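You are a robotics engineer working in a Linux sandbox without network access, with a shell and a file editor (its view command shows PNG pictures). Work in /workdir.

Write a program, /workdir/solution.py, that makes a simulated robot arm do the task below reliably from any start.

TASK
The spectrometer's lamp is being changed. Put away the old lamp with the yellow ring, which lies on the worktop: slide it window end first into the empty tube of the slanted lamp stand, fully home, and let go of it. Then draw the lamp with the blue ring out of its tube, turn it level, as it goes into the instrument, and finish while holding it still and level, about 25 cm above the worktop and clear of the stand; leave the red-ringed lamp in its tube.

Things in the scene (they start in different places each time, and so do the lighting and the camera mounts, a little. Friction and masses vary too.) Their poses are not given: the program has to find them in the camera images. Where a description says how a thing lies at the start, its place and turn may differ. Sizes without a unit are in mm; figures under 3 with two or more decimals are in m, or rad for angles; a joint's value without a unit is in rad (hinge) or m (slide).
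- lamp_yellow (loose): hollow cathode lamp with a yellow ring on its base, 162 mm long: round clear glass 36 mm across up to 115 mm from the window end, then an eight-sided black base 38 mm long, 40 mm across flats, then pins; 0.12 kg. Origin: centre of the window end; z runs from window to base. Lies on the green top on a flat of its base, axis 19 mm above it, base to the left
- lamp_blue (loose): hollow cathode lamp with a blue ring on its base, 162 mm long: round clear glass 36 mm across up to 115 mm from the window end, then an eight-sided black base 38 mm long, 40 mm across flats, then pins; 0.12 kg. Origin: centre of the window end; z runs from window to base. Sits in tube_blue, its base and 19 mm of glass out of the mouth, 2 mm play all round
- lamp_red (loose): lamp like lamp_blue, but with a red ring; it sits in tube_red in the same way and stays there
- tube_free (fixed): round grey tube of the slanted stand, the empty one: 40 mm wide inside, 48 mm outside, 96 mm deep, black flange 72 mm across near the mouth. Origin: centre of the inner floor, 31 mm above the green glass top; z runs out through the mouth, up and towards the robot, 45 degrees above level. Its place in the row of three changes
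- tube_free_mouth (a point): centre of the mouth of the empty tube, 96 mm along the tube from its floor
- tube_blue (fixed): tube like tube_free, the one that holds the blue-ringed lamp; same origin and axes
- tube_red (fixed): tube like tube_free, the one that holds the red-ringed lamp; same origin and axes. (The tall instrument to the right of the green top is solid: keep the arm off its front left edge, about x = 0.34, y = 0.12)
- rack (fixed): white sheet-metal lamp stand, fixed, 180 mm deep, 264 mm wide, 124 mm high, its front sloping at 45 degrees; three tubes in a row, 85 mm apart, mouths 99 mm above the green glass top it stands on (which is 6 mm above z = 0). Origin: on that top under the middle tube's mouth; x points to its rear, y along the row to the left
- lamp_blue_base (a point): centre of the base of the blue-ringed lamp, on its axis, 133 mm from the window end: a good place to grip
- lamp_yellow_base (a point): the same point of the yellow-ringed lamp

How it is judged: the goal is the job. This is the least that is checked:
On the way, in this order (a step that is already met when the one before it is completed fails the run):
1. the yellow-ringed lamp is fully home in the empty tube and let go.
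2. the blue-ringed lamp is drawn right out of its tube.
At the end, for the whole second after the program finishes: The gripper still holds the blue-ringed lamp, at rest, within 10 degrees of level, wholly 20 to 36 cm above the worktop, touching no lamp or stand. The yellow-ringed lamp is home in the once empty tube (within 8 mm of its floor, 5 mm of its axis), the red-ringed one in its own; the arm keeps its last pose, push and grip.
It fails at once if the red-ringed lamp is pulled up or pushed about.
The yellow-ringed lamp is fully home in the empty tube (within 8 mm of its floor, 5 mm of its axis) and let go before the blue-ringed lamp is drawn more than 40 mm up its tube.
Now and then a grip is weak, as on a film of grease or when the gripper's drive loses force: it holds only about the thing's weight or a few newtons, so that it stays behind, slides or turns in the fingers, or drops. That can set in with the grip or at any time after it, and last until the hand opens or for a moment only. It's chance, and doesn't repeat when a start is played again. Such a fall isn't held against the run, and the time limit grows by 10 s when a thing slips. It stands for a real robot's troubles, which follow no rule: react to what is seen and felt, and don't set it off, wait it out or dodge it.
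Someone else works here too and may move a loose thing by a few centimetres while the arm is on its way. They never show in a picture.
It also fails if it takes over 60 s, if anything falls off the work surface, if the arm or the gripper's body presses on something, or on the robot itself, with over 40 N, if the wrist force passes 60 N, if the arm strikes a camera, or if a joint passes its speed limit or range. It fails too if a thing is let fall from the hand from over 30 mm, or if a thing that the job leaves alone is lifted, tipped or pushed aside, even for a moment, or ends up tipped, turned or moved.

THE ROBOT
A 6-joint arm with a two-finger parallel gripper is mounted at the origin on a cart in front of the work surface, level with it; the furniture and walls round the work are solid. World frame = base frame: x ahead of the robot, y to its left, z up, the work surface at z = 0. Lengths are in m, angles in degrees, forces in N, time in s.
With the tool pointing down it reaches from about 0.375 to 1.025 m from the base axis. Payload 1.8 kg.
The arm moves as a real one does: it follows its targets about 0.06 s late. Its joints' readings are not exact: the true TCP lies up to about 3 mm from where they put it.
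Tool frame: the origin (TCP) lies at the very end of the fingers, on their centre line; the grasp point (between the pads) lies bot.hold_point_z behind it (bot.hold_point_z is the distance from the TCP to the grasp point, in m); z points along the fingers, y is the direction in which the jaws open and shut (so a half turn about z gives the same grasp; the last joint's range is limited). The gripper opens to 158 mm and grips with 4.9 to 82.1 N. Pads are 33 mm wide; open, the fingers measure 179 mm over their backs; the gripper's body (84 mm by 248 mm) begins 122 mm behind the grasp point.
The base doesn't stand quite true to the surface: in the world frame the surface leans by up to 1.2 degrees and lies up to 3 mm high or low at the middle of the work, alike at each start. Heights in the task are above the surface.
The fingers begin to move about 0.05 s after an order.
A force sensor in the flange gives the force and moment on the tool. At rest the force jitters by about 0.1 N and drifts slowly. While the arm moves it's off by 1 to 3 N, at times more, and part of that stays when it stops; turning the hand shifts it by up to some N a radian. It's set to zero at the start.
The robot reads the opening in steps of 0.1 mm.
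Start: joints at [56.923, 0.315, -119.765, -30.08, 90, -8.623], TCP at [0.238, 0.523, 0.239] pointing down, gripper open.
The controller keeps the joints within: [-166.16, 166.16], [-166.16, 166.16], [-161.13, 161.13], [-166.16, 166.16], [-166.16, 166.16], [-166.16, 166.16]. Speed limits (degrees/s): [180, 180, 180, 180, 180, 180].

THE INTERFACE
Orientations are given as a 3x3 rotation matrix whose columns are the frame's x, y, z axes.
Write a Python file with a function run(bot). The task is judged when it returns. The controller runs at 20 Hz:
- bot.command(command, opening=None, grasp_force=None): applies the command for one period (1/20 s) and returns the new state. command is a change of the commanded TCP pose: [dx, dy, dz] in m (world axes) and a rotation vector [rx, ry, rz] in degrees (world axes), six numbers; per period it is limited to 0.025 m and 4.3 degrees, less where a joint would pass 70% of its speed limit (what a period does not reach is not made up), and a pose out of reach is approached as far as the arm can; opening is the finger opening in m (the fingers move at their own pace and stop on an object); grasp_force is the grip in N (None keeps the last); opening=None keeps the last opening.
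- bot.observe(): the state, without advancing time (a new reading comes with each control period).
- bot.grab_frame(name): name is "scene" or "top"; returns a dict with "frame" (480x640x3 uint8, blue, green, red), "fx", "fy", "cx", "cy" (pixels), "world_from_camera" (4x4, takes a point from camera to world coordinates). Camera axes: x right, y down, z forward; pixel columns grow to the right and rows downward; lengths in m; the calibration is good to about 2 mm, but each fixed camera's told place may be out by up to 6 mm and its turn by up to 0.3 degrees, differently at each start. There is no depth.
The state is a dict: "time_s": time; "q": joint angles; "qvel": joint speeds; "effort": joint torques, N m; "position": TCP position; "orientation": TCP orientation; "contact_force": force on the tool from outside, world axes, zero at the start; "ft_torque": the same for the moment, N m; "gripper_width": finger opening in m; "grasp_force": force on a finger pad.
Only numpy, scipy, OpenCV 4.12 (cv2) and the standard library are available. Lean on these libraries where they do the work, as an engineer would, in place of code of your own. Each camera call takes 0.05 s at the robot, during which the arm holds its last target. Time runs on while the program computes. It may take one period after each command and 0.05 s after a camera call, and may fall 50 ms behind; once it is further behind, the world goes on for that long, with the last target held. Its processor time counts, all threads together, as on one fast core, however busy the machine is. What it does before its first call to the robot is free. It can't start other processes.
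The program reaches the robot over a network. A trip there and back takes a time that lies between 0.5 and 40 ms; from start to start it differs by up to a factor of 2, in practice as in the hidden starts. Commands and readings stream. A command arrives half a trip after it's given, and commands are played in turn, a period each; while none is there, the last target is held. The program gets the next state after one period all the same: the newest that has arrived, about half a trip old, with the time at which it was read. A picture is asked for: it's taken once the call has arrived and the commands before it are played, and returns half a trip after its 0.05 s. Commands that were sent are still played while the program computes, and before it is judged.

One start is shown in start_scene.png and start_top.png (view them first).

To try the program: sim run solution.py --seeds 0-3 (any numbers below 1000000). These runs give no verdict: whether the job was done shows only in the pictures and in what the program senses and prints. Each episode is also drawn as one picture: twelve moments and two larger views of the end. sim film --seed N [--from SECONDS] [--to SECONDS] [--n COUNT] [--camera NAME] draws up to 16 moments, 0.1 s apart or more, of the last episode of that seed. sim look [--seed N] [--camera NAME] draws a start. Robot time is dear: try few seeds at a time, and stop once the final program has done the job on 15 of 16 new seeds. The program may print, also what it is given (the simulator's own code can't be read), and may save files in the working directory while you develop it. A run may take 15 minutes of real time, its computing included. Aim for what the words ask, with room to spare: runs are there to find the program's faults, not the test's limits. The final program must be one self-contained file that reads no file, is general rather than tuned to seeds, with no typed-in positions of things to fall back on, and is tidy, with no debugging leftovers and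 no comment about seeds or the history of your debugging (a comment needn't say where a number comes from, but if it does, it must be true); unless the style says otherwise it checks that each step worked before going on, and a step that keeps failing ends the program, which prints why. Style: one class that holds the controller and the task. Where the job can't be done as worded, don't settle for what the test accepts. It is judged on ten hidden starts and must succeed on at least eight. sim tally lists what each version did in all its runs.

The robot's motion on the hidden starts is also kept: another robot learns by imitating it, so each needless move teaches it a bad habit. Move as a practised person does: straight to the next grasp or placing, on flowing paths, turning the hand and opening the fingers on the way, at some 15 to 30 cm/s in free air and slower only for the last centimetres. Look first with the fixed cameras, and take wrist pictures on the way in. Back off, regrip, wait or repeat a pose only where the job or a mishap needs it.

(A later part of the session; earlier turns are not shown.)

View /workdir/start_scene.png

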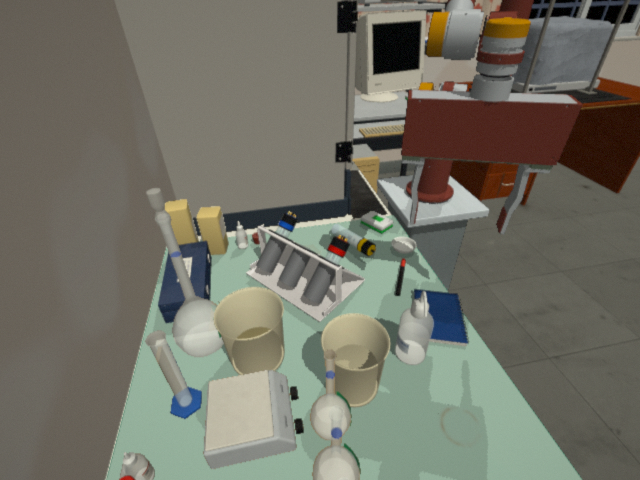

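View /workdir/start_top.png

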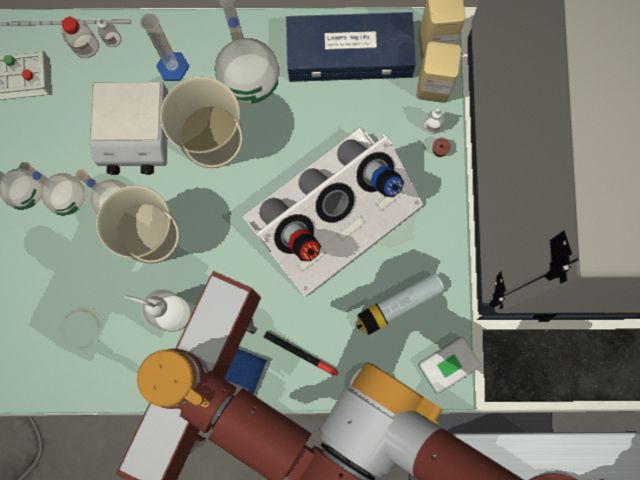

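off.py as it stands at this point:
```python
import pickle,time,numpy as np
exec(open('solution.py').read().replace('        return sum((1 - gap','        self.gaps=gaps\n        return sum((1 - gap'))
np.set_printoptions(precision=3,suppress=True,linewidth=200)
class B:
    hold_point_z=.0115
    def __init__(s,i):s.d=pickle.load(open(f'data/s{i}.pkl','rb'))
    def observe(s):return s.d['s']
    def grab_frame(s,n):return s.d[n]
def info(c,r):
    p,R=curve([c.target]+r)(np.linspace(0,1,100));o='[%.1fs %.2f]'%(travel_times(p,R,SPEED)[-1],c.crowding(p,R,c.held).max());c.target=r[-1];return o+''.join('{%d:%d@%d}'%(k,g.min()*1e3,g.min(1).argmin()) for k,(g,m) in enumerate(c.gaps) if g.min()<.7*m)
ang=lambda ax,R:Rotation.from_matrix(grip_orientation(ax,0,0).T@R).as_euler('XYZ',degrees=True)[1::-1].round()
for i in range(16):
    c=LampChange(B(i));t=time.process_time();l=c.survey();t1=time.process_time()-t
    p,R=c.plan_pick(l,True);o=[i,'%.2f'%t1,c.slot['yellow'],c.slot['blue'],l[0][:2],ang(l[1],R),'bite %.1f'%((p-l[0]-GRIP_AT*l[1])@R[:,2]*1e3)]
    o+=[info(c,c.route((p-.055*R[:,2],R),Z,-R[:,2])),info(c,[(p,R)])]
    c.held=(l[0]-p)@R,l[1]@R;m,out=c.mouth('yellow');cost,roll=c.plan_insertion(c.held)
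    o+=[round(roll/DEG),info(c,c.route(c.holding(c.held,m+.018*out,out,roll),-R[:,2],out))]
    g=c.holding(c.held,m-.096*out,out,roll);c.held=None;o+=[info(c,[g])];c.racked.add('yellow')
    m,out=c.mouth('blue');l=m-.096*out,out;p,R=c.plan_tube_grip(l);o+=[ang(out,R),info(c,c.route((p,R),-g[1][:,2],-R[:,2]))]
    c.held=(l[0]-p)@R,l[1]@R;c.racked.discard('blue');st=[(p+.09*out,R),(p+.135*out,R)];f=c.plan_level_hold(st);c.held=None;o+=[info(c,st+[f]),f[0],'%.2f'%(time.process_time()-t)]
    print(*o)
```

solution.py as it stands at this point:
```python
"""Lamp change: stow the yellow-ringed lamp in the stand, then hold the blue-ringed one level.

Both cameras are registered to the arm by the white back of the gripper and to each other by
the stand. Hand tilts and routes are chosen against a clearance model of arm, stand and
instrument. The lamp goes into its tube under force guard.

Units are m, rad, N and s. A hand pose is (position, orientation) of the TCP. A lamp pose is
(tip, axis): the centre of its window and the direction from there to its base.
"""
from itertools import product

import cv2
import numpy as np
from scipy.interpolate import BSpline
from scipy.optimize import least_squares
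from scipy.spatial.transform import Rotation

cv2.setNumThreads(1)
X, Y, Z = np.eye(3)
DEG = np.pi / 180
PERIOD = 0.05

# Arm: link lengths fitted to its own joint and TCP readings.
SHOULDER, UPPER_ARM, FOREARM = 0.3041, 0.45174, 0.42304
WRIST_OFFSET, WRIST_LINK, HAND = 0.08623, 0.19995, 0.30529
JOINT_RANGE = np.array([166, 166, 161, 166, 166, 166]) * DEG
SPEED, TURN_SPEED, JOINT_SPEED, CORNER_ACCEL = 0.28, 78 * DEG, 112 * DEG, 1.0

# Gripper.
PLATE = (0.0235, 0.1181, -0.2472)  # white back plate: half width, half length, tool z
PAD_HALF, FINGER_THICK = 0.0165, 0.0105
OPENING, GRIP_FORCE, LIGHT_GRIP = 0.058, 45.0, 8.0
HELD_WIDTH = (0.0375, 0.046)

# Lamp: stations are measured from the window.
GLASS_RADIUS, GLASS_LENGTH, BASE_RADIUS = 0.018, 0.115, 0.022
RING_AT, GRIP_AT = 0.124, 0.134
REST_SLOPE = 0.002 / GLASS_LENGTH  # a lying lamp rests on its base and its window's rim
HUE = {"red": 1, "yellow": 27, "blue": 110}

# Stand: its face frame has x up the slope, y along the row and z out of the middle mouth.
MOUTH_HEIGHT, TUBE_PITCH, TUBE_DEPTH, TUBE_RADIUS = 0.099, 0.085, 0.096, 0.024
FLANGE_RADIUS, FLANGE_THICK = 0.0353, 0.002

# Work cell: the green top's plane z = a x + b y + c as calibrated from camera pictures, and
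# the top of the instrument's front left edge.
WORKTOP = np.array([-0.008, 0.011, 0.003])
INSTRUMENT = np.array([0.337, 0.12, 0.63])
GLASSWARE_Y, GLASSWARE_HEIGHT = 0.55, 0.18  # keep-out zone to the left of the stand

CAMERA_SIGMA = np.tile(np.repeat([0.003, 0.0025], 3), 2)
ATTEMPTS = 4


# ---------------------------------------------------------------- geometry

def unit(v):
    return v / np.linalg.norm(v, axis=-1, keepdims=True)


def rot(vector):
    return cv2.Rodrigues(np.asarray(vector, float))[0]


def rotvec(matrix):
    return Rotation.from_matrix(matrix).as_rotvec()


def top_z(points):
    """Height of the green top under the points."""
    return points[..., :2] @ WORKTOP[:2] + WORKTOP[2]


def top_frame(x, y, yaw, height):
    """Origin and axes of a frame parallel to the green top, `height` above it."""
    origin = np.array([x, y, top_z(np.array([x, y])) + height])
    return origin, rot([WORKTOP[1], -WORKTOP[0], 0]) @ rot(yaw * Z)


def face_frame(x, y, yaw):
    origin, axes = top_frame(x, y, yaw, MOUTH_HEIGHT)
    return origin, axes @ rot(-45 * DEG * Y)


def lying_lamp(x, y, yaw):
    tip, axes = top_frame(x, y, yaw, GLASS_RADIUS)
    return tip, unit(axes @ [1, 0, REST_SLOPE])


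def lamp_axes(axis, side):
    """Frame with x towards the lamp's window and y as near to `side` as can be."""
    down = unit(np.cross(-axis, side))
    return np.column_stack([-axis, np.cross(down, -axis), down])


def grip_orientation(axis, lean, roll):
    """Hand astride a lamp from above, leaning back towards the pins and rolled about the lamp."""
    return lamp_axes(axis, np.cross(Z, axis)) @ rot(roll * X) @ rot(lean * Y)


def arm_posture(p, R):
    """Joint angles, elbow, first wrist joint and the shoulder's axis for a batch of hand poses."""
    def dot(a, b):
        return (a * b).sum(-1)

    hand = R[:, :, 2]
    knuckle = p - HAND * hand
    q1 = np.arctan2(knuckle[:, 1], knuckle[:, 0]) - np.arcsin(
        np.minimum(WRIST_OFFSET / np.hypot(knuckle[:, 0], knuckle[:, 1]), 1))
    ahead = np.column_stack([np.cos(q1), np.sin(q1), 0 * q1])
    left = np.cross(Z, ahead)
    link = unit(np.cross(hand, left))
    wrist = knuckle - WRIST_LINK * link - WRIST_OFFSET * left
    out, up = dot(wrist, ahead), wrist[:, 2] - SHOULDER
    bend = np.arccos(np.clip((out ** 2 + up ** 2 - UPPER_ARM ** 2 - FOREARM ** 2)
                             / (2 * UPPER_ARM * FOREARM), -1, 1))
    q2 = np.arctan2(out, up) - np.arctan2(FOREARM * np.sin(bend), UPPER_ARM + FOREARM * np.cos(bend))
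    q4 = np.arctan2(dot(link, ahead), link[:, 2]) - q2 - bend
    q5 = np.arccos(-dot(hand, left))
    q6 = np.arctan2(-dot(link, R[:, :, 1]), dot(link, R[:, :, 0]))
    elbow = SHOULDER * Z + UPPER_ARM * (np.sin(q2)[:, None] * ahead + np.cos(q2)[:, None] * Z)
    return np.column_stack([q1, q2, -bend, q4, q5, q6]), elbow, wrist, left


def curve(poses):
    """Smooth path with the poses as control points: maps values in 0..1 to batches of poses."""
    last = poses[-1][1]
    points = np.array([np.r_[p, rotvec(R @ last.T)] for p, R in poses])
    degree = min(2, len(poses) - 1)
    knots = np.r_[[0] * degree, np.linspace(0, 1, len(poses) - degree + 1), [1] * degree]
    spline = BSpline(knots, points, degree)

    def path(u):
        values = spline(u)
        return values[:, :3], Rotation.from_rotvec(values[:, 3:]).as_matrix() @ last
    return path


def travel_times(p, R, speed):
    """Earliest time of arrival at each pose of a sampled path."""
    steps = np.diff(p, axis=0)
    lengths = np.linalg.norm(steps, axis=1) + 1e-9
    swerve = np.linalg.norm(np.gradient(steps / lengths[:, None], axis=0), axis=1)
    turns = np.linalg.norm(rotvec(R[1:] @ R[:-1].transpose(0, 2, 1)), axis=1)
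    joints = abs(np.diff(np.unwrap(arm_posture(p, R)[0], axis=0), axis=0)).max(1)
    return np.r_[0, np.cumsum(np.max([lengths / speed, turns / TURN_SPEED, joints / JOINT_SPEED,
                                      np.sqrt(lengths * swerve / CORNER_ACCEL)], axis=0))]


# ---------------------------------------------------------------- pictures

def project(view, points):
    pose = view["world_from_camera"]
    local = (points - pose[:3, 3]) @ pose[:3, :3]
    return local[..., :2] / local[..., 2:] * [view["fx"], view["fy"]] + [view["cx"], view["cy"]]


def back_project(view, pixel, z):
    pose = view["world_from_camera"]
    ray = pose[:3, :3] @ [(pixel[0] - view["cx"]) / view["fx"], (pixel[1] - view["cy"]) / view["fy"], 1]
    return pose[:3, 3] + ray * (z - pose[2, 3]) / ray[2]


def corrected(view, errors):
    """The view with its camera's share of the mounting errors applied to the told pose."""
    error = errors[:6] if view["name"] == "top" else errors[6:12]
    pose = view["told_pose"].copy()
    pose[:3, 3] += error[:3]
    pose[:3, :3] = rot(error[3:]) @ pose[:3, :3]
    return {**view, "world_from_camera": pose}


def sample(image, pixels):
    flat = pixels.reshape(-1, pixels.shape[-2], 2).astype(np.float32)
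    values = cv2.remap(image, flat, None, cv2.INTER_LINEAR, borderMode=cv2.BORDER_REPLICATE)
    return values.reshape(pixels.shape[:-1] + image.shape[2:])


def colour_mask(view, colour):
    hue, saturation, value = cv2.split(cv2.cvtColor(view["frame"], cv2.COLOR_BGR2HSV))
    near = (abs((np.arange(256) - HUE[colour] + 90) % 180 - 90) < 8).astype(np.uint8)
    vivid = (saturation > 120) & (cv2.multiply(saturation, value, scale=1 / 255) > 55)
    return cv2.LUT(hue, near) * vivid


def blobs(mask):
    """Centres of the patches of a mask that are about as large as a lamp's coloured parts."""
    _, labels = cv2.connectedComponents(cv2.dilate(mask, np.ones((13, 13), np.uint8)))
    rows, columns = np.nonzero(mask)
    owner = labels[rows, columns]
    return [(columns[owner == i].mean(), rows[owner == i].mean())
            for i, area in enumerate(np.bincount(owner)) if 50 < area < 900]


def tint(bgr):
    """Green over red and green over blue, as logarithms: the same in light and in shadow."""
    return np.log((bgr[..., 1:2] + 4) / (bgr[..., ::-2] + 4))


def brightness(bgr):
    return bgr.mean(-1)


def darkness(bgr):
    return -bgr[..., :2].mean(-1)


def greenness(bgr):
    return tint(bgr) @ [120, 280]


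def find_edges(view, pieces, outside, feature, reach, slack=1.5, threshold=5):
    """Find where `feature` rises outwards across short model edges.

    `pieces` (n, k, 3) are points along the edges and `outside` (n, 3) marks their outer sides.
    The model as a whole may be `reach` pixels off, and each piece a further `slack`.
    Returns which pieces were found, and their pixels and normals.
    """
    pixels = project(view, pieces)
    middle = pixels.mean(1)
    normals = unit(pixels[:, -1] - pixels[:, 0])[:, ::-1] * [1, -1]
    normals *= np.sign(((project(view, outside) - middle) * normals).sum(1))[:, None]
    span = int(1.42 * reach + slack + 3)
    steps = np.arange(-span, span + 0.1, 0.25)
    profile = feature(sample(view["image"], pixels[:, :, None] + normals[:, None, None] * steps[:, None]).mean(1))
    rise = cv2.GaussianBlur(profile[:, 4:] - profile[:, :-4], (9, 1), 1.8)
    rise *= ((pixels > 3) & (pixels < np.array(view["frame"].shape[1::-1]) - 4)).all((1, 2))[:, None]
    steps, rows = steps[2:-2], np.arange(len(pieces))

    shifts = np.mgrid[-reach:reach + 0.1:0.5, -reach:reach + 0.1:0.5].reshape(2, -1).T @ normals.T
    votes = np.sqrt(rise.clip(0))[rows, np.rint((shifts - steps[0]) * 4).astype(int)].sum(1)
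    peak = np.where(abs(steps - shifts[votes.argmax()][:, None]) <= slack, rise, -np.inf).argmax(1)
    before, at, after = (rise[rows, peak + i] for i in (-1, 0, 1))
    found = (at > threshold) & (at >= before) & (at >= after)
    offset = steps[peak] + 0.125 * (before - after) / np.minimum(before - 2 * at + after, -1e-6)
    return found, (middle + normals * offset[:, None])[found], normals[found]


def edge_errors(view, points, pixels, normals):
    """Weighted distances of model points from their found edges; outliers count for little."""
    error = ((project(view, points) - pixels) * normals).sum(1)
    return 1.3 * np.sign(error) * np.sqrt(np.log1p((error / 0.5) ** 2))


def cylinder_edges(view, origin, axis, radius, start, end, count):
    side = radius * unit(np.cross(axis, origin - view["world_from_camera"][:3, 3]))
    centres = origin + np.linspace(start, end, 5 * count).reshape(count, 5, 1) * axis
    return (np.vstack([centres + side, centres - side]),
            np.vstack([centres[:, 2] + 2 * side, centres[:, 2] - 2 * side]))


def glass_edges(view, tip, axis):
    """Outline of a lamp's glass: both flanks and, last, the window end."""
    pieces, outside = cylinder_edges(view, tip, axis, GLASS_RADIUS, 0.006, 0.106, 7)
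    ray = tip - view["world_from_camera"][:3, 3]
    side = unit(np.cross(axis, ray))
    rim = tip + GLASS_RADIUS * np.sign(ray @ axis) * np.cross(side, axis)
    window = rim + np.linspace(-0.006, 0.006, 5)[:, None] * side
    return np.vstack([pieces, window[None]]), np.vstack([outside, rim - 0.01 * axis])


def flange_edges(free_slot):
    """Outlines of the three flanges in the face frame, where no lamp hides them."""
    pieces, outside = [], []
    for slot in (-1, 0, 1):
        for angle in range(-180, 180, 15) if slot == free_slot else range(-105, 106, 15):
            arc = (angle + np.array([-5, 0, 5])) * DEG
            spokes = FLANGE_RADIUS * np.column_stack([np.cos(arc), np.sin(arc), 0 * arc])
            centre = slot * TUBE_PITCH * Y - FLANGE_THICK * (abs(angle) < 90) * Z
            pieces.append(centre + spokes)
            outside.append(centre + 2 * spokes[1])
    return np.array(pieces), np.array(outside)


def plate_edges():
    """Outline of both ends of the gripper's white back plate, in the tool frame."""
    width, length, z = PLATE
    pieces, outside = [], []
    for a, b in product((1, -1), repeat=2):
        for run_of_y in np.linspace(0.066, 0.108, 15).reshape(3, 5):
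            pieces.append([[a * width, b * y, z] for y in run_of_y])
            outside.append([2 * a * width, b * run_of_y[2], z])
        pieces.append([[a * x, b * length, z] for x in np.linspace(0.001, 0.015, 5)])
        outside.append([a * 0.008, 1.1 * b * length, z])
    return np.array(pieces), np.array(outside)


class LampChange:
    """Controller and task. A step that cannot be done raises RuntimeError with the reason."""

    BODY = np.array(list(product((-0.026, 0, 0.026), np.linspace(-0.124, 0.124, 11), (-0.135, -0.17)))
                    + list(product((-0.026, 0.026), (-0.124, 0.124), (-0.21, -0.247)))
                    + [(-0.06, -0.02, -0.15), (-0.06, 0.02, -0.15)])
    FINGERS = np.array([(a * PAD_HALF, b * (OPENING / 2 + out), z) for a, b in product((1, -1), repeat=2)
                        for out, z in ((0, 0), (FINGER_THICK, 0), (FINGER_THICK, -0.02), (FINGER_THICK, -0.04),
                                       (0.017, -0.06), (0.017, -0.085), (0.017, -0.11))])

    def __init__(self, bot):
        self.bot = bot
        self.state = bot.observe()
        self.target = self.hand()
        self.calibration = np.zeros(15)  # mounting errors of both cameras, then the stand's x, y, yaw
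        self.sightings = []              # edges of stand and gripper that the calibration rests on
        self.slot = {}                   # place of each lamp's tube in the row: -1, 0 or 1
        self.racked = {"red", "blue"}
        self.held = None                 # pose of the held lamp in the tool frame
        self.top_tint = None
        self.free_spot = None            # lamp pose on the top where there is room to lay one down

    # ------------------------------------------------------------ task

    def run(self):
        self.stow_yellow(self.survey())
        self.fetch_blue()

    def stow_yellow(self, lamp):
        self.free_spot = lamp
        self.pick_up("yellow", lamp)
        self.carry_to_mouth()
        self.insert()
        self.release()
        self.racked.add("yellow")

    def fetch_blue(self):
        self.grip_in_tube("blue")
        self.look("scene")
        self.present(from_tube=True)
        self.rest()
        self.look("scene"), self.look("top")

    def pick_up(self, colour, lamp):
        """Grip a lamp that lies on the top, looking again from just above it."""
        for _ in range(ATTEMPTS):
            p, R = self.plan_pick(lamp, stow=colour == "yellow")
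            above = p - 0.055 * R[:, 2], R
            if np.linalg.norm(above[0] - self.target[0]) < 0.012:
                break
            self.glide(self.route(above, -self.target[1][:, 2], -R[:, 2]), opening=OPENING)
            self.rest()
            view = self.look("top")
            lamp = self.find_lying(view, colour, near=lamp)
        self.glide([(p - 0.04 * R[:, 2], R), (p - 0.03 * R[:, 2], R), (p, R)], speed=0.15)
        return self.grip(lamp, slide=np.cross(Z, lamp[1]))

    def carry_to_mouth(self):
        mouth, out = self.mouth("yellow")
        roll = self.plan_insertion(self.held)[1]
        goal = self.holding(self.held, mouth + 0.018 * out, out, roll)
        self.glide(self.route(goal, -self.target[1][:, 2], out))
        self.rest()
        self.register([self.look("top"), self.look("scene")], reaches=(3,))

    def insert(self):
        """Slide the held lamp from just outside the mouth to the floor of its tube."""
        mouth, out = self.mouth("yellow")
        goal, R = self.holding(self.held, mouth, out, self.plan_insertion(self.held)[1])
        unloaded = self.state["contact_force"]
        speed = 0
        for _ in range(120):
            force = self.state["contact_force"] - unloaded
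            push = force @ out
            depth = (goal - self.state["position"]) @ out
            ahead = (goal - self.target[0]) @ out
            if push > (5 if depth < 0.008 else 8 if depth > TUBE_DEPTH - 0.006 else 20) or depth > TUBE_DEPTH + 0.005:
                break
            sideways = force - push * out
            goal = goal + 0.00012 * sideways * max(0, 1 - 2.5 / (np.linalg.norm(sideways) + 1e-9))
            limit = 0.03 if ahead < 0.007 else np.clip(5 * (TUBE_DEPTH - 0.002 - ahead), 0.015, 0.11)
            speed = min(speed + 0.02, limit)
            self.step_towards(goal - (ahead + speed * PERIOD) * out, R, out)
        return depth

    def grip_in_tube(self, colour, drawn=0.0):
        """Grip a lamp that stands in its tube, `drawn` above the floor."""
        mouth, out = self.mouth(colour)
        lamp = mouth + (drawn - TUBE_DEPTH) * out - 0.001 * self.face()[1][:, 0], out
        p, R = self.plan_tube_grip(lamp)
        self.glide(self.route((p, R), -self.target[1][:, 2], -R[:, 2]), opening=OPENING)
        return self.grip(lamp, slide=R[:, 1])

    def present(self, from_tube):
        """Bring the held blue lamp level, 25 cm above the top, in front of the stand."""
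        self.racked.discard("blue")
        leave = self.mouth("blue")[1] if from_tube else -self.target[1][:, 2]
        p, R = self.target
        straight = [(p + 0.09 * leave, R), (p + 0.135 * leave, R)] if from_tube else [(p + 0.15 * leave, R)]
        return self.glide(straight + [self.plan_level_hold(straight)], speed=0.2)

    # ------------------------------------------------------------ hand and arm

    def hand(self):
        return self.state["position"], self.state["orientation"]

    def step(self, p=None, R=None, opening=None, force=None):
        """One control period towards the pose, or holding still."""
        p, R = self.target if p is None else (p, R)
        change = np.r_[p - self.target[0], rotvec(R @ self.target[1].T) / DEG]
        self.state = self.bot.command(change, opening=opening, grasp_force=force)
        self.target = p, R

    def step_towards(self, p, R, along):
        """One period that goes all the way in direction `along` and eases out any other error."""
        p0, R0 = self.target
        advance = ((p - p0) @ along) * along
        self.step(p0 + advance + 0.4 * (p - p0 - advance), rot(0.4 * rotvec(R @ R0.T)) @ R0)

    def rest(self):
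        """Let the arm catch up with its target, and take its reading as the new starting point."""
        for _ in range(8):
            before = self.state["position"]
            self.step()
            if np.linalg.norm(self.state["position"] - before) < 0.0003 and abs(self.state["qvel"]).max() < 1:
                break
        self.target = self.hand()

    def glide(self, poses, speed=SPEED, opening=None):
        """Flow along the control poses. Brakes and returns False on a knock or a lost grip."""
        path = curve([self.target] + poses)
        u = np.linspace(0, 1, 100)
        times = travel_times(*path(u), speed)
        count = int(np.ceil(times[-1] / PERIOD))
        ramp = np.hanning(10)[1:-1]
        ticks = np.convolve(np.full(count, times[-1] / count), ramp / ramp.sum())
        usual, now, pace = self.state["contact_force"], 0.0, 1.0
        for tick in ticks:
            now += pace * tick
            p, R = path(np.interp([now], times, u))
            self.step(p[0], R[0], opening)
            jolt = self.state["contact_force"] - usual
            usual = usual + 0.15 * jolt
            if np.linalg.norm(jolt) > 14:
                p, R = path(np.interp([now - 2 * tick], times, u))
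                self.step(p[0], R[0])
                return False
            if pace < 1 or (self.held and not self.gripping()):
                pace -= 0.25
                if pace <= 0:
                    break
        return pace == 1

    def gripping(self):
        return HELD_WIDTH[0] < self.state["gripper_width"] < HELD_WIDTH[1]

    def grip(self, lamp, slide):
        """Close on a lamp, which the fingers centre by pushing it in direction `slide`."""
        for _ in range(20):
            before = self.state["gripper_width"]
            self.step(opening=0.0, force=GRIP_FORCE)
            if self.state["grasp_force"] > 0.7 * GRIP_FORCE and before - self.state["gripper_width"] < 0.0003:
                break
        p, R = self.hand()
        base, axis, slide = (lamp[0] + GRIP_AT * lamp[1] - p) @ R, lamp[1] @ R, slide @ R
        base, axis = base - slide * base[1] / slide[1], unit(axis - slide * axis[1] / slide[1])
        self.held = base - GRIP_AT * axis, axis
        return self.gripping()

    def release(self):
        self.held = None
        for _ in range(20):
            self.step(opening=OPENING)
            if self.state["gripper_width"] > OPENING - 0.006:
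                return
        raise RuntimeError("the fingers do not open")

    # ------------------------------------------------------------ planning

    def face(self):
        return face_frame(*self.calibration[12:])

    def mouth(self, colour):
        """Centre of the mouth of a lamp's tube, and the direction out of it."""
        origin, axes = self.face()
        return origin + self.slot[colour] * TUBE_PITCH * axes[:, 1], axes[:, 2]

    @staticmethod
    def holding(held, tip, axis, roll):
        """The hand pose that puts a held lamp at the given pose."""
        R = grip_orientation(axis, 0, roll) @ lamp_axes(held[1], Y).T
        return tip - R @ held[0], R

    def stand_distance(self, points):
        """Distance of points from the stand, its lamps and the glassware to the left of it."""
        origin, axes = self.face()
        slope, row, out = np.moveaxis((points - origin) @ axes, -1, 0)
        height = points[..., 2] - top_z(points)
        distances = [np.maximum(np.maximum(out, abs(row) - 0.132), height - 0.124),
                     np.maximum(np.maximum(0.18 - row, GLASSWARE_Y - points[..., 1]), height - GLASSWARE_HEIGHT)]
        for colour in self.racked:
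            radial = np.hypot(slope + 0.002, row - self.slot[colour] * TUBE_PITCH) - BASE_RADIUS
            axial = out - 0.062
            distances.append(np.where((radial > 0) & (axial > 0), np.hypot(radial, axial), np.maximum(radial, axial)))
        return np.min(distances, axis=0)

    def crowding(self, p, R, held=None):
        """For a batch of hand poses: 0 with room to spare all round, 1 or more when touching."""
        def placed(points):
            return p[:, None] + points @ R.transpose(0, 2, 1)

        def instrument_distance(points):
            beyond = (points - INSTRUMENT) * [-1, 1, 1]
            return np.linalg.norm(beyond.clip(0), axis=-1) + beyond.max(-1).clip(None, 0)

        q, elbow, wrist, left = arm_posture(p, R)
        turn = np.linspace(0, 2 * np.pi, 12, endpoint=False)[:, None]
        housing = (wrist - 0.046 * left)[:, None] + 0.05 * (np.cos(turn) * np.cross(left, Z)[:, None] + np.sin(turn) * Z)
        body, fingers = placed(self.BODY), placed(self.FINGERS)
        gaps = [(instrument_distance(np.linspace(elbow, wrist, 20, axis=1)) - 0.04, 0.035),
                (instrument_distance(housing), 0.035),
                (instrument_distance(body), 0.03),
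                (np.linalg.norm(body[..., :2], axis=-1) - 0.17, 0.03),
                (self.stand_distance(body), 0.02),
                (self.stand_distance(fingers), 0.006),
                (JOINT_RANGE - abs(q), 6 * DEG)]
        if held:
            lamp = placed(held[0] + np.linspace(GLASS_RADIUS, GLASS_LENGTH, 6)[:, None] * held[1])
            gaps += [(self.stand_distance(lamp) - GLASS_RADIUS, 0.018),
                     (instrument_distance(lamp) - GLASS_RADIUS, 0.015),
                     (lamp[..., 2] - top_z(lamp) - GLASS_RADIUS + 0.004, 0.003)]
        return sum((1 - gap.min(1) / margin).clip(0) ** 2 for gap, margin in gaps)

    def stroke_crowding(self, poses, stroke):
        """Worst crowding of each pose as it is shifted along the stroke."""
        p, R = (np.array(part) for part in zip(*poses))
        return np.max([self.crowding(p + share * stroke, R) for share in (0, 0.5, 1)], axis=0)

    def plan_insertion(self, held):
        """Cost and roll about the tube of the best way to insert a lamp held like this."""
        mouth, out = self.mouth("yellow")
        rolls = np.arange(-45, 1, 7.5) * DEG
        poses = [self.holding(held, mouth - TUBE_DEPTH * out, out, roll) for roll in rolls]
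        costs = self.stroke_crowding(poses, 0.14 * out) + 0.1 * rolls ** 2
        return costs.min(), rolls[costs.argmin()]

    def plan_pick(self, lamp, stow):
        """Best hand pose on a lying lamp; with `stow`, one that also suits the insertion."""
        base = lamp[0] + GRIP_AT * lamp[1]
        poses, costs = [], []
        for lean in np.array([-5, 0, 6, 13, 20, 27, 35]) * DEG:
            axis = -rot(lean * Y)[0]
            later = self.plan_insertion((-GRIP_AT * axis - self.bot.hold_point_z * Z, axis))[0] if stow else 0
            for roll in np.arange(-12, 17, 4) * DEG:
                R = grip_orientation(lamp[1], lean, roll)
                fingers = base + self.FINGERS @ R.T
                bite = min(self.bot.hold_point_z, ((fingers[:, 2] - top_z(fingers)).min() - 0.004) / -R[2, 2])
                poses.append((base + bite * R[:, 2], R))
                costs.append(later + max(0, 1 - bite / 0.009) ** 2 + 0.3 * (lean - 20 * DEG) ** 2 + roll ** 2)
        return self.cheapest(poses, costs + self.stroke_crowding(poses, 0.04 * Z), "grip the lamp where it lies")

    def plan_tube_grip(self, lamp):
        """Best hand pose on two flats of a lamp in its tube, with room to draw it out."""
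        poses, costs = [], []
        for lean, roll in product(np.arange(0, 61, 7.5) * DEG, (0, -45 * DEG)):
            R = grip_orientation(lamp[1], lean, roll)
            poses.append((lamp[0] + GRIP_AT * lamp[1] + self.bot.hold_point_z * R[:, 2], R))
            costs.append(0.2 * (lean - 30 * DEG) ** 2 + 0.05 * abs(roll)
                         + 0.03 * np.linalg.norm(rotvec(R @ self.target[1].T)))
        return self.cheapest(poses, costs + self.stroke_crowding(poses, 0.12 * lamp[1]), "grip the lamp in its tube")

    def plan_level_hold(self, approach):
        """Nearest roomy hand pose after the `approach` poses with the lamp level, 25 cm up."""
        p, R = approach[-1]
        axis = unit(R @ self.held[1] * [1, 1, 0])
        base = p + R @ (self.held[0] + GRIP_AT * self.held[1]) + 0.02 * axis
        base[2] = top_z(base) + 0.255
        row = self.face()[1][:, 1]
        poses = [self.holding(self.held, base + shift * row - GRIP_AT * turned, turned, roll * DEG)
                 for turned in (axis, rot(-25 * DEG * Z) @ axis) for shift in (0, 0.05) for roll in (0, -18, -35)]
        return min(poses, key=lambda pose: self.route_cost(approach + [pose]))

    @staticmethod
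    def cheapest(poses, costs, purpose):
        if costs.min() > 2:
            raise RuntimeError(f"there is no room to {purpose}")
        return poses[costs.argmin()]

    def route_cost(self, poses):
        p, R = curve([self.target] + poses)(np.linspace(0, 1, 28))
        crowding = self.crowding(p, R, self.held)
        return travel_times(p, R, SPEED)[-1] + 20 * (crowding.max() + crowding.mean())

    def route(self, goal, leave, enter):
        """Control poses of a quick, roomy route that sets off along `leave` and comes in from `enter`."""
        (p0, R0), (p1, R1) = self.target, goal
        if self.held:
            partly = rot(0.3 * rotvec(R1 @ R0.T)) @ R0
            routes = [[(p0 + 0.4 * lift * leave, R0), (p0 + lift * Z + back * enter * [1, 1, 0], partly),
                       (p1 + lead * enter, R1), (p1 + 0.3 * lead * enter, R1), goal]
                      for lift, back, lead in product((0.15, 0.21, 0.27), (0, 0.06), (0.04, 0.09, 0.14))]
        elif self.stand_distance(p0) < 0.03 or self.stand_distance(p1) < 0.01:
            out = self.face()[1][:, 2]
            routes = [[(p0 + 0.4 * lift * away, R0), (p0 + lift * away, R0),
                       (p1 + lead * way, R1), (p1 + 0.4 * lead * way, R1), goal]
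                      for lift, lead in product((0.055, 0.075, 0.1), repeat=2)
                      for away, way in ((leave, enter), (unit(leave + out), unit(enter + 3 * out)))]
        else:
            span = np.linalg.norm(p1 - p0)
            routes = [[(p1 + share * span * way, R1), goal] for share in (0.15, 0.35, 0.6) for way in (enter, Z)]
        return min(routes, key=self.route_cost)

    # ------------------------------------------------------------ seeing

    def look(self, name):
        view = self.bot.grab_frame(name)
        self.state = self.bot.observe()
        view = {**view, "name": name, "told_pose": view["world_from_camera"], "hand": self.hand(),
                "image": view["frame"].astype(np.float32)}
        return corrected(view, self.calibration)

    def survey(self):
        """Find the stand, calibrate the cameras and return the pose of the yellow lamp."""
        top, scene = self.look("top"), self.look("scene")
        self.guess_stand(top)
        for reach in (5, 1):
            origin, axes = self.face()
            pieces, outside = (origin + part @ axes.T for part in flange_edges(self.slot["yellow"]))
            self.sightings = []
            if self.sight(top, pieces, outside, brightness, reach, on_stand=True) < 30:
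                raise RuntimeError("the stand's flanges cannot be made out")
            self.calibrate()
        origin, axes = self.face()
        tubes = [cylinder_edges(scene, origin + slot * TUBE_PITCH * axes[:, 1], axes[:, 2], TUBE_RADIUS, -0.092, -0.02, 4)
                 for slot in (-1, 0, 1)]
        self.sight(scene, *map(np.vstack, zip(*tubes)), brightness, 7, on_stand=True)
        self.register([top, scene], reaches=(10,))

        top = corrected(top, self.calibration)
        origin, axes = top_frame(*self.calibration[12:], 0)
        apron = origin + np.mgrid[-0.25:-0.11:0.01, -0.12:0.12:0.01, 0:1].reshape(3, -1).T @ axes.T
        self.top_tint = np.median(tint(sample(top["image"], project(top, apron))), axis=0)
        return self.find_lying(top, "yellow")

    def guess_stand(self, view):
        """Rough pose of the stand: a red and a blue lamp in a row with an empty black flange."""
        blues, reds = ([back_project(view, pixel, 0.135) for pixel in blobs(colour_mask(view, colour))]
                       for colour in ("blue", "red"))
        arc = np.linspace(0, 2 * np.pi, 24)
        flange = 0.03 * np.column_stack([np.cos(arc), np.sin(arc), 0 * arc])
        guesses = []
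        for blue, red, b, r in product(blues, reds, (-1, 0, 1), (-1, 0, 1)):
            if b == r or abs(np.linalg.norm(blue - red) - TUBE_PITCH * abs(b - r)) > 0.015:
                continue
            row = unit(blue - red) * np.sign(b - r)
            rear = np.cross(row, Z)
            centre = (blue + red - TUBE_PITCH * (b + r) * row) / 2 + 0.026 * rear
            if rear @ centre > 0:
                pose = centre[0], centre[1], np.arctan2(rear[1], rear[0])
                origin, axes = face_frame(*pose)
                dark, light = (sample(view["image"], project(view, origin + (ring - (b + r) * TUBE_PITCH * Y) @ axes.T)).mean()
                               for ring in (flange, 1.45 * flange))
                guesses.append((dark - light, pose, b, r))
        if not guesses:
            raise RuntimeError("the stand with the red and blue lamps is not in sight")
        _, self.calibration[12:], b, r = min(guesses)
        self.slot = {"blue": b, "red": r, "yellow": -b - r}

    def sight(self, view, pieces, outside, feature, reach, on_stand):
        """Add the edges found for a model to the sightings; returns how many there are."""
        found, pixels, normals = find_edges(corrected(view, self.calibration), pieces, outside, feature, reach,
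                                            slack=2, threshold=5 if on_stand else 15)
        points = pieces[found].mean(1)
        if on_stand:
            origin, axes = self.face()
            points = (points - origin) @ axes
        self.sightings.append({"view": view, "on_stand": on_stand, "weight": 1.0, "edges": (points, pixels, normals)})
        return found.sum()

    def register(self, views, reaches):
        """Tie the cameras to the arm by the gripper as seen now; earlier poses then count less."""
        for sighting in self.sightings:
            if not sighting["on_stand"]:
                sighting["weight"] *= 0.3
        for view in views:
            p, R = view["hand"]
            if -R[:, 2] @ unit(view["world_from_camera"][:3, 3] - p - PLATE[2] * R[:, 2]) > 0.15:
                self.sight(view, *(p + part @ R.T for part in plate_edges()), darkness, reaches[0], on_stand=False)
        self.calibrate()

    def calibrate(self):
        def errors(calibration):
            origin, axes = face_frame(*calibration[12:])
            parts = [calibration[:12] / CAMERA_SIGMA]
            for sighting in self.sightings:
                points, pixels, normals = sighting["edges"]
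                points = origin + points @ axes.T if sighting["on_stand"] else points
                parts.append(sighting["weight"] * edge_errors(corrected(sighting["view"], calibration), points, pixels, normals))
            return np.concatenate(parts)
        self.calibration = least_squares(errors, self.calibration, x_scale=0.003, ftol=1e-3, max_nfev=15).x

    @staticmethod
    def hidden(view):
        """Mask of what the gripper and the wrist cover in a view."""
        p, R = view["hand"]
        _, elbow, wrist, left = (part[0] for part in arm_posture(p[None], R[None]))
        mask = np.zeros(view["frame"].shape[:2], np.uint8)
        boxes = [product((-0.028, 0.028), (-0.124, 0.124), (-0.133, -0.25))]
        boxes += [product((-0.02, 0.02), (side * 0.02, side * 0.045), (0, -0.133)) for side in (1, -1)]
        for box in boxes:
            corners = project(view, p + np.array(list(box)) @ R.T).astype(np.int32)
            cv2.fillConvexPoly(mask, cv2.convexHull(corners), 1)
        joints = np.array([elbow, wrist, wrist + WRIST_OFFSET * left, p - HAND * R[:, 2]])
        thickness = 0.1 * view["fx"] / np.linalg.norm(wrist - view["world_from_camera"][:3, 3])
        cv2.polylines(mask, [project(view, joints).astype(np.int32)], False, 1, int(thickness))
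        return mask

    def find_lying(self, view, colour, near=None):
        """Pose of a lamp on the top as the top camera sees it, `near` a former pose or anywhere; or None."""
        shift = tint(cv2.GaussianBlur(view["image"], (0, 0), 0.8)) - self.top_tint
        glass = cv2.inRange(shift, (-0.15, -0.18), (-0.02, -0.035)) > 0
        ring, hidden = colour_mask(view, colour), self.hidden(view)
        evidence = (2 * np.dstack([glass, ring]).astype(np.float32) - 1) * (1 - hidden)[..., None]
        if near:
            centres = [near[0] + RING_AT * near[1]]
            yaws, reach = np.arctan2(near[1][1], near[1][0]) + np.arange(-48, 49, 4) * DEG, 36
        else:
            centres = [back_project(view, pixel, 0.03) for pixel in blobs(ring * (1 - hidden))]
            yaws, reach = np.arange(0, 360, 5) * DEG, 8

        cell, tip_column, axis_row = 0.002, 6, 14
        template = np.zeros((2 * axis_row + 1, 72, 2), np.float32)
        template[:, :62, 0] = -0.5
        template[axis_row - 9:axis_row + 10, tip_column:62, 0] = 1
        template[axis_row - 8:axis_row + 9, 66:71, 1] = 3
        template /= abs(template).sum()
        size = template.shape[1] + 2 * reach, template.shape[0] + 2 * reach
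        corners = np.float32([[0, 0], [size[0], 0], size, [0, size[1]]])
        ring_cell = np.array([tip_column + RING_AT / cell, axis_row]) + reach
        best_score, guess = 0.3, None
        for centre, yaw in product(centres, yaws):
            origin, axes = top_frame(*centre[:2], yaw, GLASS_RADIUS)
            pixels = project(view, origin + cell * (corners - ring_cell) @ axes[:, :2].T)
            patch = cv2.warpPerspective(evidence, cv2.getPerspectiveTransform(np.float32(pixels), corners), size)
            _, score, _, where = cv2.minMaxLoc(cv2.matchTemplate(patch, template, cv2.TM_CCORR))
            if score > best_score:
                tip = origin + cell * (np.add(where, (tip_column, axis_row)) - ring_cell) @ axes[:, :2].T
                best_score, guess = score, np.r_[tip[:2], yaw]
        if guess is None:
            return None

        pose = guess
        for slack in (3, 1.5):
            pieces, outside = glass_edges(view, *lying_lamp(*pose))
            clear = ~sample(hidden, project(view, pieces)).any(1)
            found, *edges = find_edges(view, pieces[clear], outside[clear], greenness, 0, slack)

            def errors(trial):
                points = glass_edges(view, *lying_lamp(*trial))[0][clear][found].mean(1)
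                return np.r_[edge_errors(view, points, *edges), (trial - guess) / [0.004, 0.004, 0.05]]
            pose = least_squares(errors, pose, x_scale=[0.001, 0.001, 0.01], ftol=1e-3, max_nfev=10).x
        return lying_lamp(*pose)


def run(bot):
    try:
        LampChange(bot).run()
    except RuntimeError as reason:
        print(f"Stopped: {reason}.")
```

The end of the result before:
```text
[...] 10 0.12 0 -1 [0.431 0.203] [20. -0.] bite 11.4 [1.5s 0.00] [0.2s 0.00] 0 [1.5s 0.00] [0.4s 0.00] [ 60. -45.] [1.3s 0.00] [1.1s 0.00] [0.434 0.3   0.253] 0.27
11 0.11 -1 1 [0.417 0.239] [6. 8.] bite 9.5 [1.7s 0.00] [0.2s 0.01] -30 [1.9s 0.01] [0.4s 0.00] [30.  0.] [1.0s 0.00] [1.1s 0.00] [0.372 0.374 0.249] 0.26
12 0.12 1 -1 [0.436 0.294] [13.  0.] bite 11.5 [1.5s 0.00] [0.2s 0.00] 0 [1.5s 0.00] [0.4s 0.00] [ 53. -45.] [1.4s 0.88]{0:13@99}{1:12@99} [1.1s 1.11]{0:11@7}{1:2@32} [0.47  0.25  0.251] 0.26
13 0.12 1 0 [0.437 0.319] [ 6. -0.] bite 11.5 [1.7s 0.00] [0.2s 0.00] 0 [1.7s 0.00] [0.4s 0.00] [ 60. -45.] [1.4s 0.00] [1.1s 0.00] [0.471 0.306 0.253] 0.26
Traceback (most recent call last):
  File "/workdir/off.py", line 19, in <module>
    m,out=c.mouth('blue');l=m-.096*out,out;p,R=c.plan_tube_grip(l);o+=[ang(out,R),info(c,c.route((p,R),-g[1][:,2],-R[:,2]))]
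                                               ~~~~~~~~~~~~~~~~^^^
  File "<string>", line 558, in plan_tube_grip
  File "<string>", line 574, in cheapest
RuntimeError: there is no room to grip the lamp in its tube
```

```bash
cd /workdir; python3 - <<'E'
s=open('solution.py').read()
s=s.replace('''(p0 + lift * Z + back * enter * [1, 1, 0], partly),''','''(p0 + lift * Z + back * enter * [1, 1, 0] + aside * Y, partly),''')
s=s.replace("for lift, back, lead in product((0.15, 0.21, 0.27), (0, 0.06), (0.04, 0.09, 0.14))","for lift, back, aside, lead in product((0.16, 0.24), (0, 0.06), (0, 0.06, 0.13), (0.05, 0.11))")
s=s.replace("product(np.arange(0, 61, 7.5) * DEG, (0, -45 * DEG))","product(np.arange(0, 61, 7.5) * DEG, np.arange(-45, 1, 7.5) * DEG)")
s=s.replace("+ 0.05 * abs(roll)\n","+ 0.05 * abs(roll) + 0.2 * abs(np.sin(4 * roll))\n")
s=s.replace("Best hand pose on two flats of a lamp in its tube, with room to draw it out.","Best hand pose on a lamp in its tube, on two flats if possible, with room to draw it out.")
s=s.replace("for shift in (0, 0.05) for roll","for shift in (0, 0.07) for roll")
open('solution.py','w').write(s)
o=open('off.py').read()
o=o.replace("for i in range(16):","for i,sl in [(i,None) for i in range(16)]+[(2,(-1,1,0)),(2,(0,-1,1)),(14,(-1,0,1))]:").replace("    p,R=c.plan_pick","    if sl:c.slot=dict(zip(('yellow','blue','red'),sl))\n    p,R=c.plan_pick")
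open('off.py','w').write(o)
E
OMP_NUM_THREADS=1 python3 off.py
```

```text
0 0.15 0 1 [0.43  0.285] [20.  0.] bite 11.5 [1.7s 0.01] [0.2s 0.06] -15 [1.9s 0.02] [0.4s 0.00] [30.  0.] [0.8s 0.00] [1.1s 0.00] [0.379 0.384 0.249] 0.32
1 0.13 1 -1 [0.467 0.183] [13.  0.] bite 11.5 [1.3s 0.00] [0.2s 0.00] 0 [1.7s 0.00] [0.4s 0.00] [ 23. -30.] [1.0s 0.00] [1.1s 0.00] [0.468 0.211 0.248] 0.30
2 0.12 1 0 [0.47  0.217] [20. -0.] bite 11.4 [1.4s 0.00] [0.2s 0.00] -7 [1.5s 0.00] [0.4s 0.00] [ 52. -45.] [1.2s 0.07] [1.1s 0.07] [0.441 0.24  0.251] 0.29
3 0.13 -1 0 [0.42  0.153] [0. 4.] bite 11.5 [1.9s 0.00] [0.2s 0.00] -15 [2.3s 0.67]{1:6@20} [0.4s 0.00] [15. -0.] [0.8s 0.00] [1.0s 0.01] [0.34  0.361 0.248] 0.29
4 0.12 1 -1 [0.45  0.274] [20.  0.] bite 11.5 [1.6s 0.00] [0.2s 0.00] 0 [1.6s 0.00] [0.4s 0.00] [ 23. -30.] [1.0s 0.00] [1.1s 0.00] [0.453 0.294 0.249] 0.28
5 0.12 0 1 [0.55  0.162] [35. -0.] bite 8.3 [1.4s 0.00] [0.2s 0.00] 0 [1.7s 0.00] [0.4s 0.00] [30.  0.] [0.8s 0.00] [1.1s 0.00] [0.348 0.448 0.251] 0.29
6 0.11 0 -1 [0.381 0.213] [6. 8.] bite 9.4 [1.7s 0.00] [0.2s 0.00] -7 [1.8s 0.01] [0.4s 0.00] [ 15. -30.] [0.8s 0.00] [1.0s 0.00] [0.411 0.262 0.249] 0.28
7 0.11 -1 0 [0.399 0.236] [13.  4.] bite 10.3 [1.6s 0.00] [0.2s 0.00] -30 [1.9s 0.00] [0.4s 0.00] [ 60. -45.] [1.2s 0.00] [1.1s 0.00] [0.427 0.282 0.253] 0.28
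8 0.12 0 -1 [0.418 0.199] [20.  0.] bite 11.4 [1.5s 0.00] [0.2s 0.00] -7 [1.6s 0.00] [0.4s 0.00] [ 23. -30.] [0.8s 0.00] [1.1s 0.00] [0.422 0.283 0.248] 0.29
9 0.12 1 -1 [0.49  0.191] [ 6. 12.] bite 6.8 [1.8s 0.00] [0.2s 0.05] 0 [2.0s 0.05] [0.4s 0.00] [ 53. -45.] [1.4s 0.10] [1.1s 0.10] [0.488 0.242 0.251] 0.30
10 0.12 0 -1 [0.431 0.203] [20. -0.] bite 11.4 [1.5s 0.00] [0.2s 0.00] 0 [1.5s 0.00] [0.4s 0.00] [ 60. -45.] [1.3s 0.00] [1.1s 0.00] [0.434 0.3   0.253] 0.29
11 0.11 -1 1 [0.417 0.239] [6. 8.] bite 9.5 [1.7s 0.00] [0.2s 0.01] -30 [1.9s 0.01] [0.4s 0.00] [30.  0.] [1.0s 0.00] [1.1s 0.00] [0.372 0.374 0.249] 0.28
12 0.12 1 -1 [0.436 0.294] [13.  0.] bite 11.5 [1.5s 0.00] [0.2s 0.00] 0 [1.6s 0.00] [0.4s 0.00] [  7. -30.] [1.0s 0.00] [1.0s 0.02] [0.454 0.265 0.248] 0.29
13 0.12 1 0 [0.437 0.319] [ 6. -0.] bite 11.5 [1.7s 0.00] [0.2s 0.00] 0 [1.7s 0.00] [0.4s 0.00] [ 60. -45.] [1.4s 0.00] [1.1s 0.00] [0.471 0.306 0.253] 0.29
14 0.12 0 -1 [0.438 0.253] [20. -0.] bite 11.4 [1.4s 0.00] [0.2s 0.00] -22 [1.7s 0.00] [0.4s 0.00] [  8. -30.] [0.8s 0.00] [1.0s 0.05] [0.466 0.236 0.248] 0.29
15 0.12 0 1 [0.516 0.212] [13.  8.] bite 7.7 [1.6s 0.00] [0.2s 0.04] -7 [1.7s 0.04] [0.4s 0.01] [30.  0.] [0.8s 0.00] [1.1s 0.00] [0.403 0.387 0.25 ] 0.29
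2 0.12 -1 1 [0.47  0.217] [0. 8.] bite 10.8 [1.4s 0.00] [0.2s 0.00] -30 [2.1s 0.14]{0:21@77} [0.4s 0.15]{0:23@0}{4:13@99} [15.  0.] [1.0s 0.15]{4:13@0} [1.0s 0.00] [0.341 0.368 0.248] 0.29
2 0.12 0 -1 [0.47  0.217] [20. -0.] bite 11.4 [1.4s 0.00] [0.2s 0.00] -22 [1.6s 0.00] [0.4s 0.00] [  8. -30.] [0.8s 0.07] [1.0s 0.17]{0:20@48} [0.446 0.225 0.248] 0.29
14 0.12 -1 0 [0.438 0.253] [6. 0.] bite 11.5 [1.4s 0.00] [0.2s 0.00] -30 [1.8s 0.08] [0.4s 0.04] [ 53. -45.] [1.2s 0.07] [1.1s 0.07] [0.46  0.25  0.251] 0.29
```

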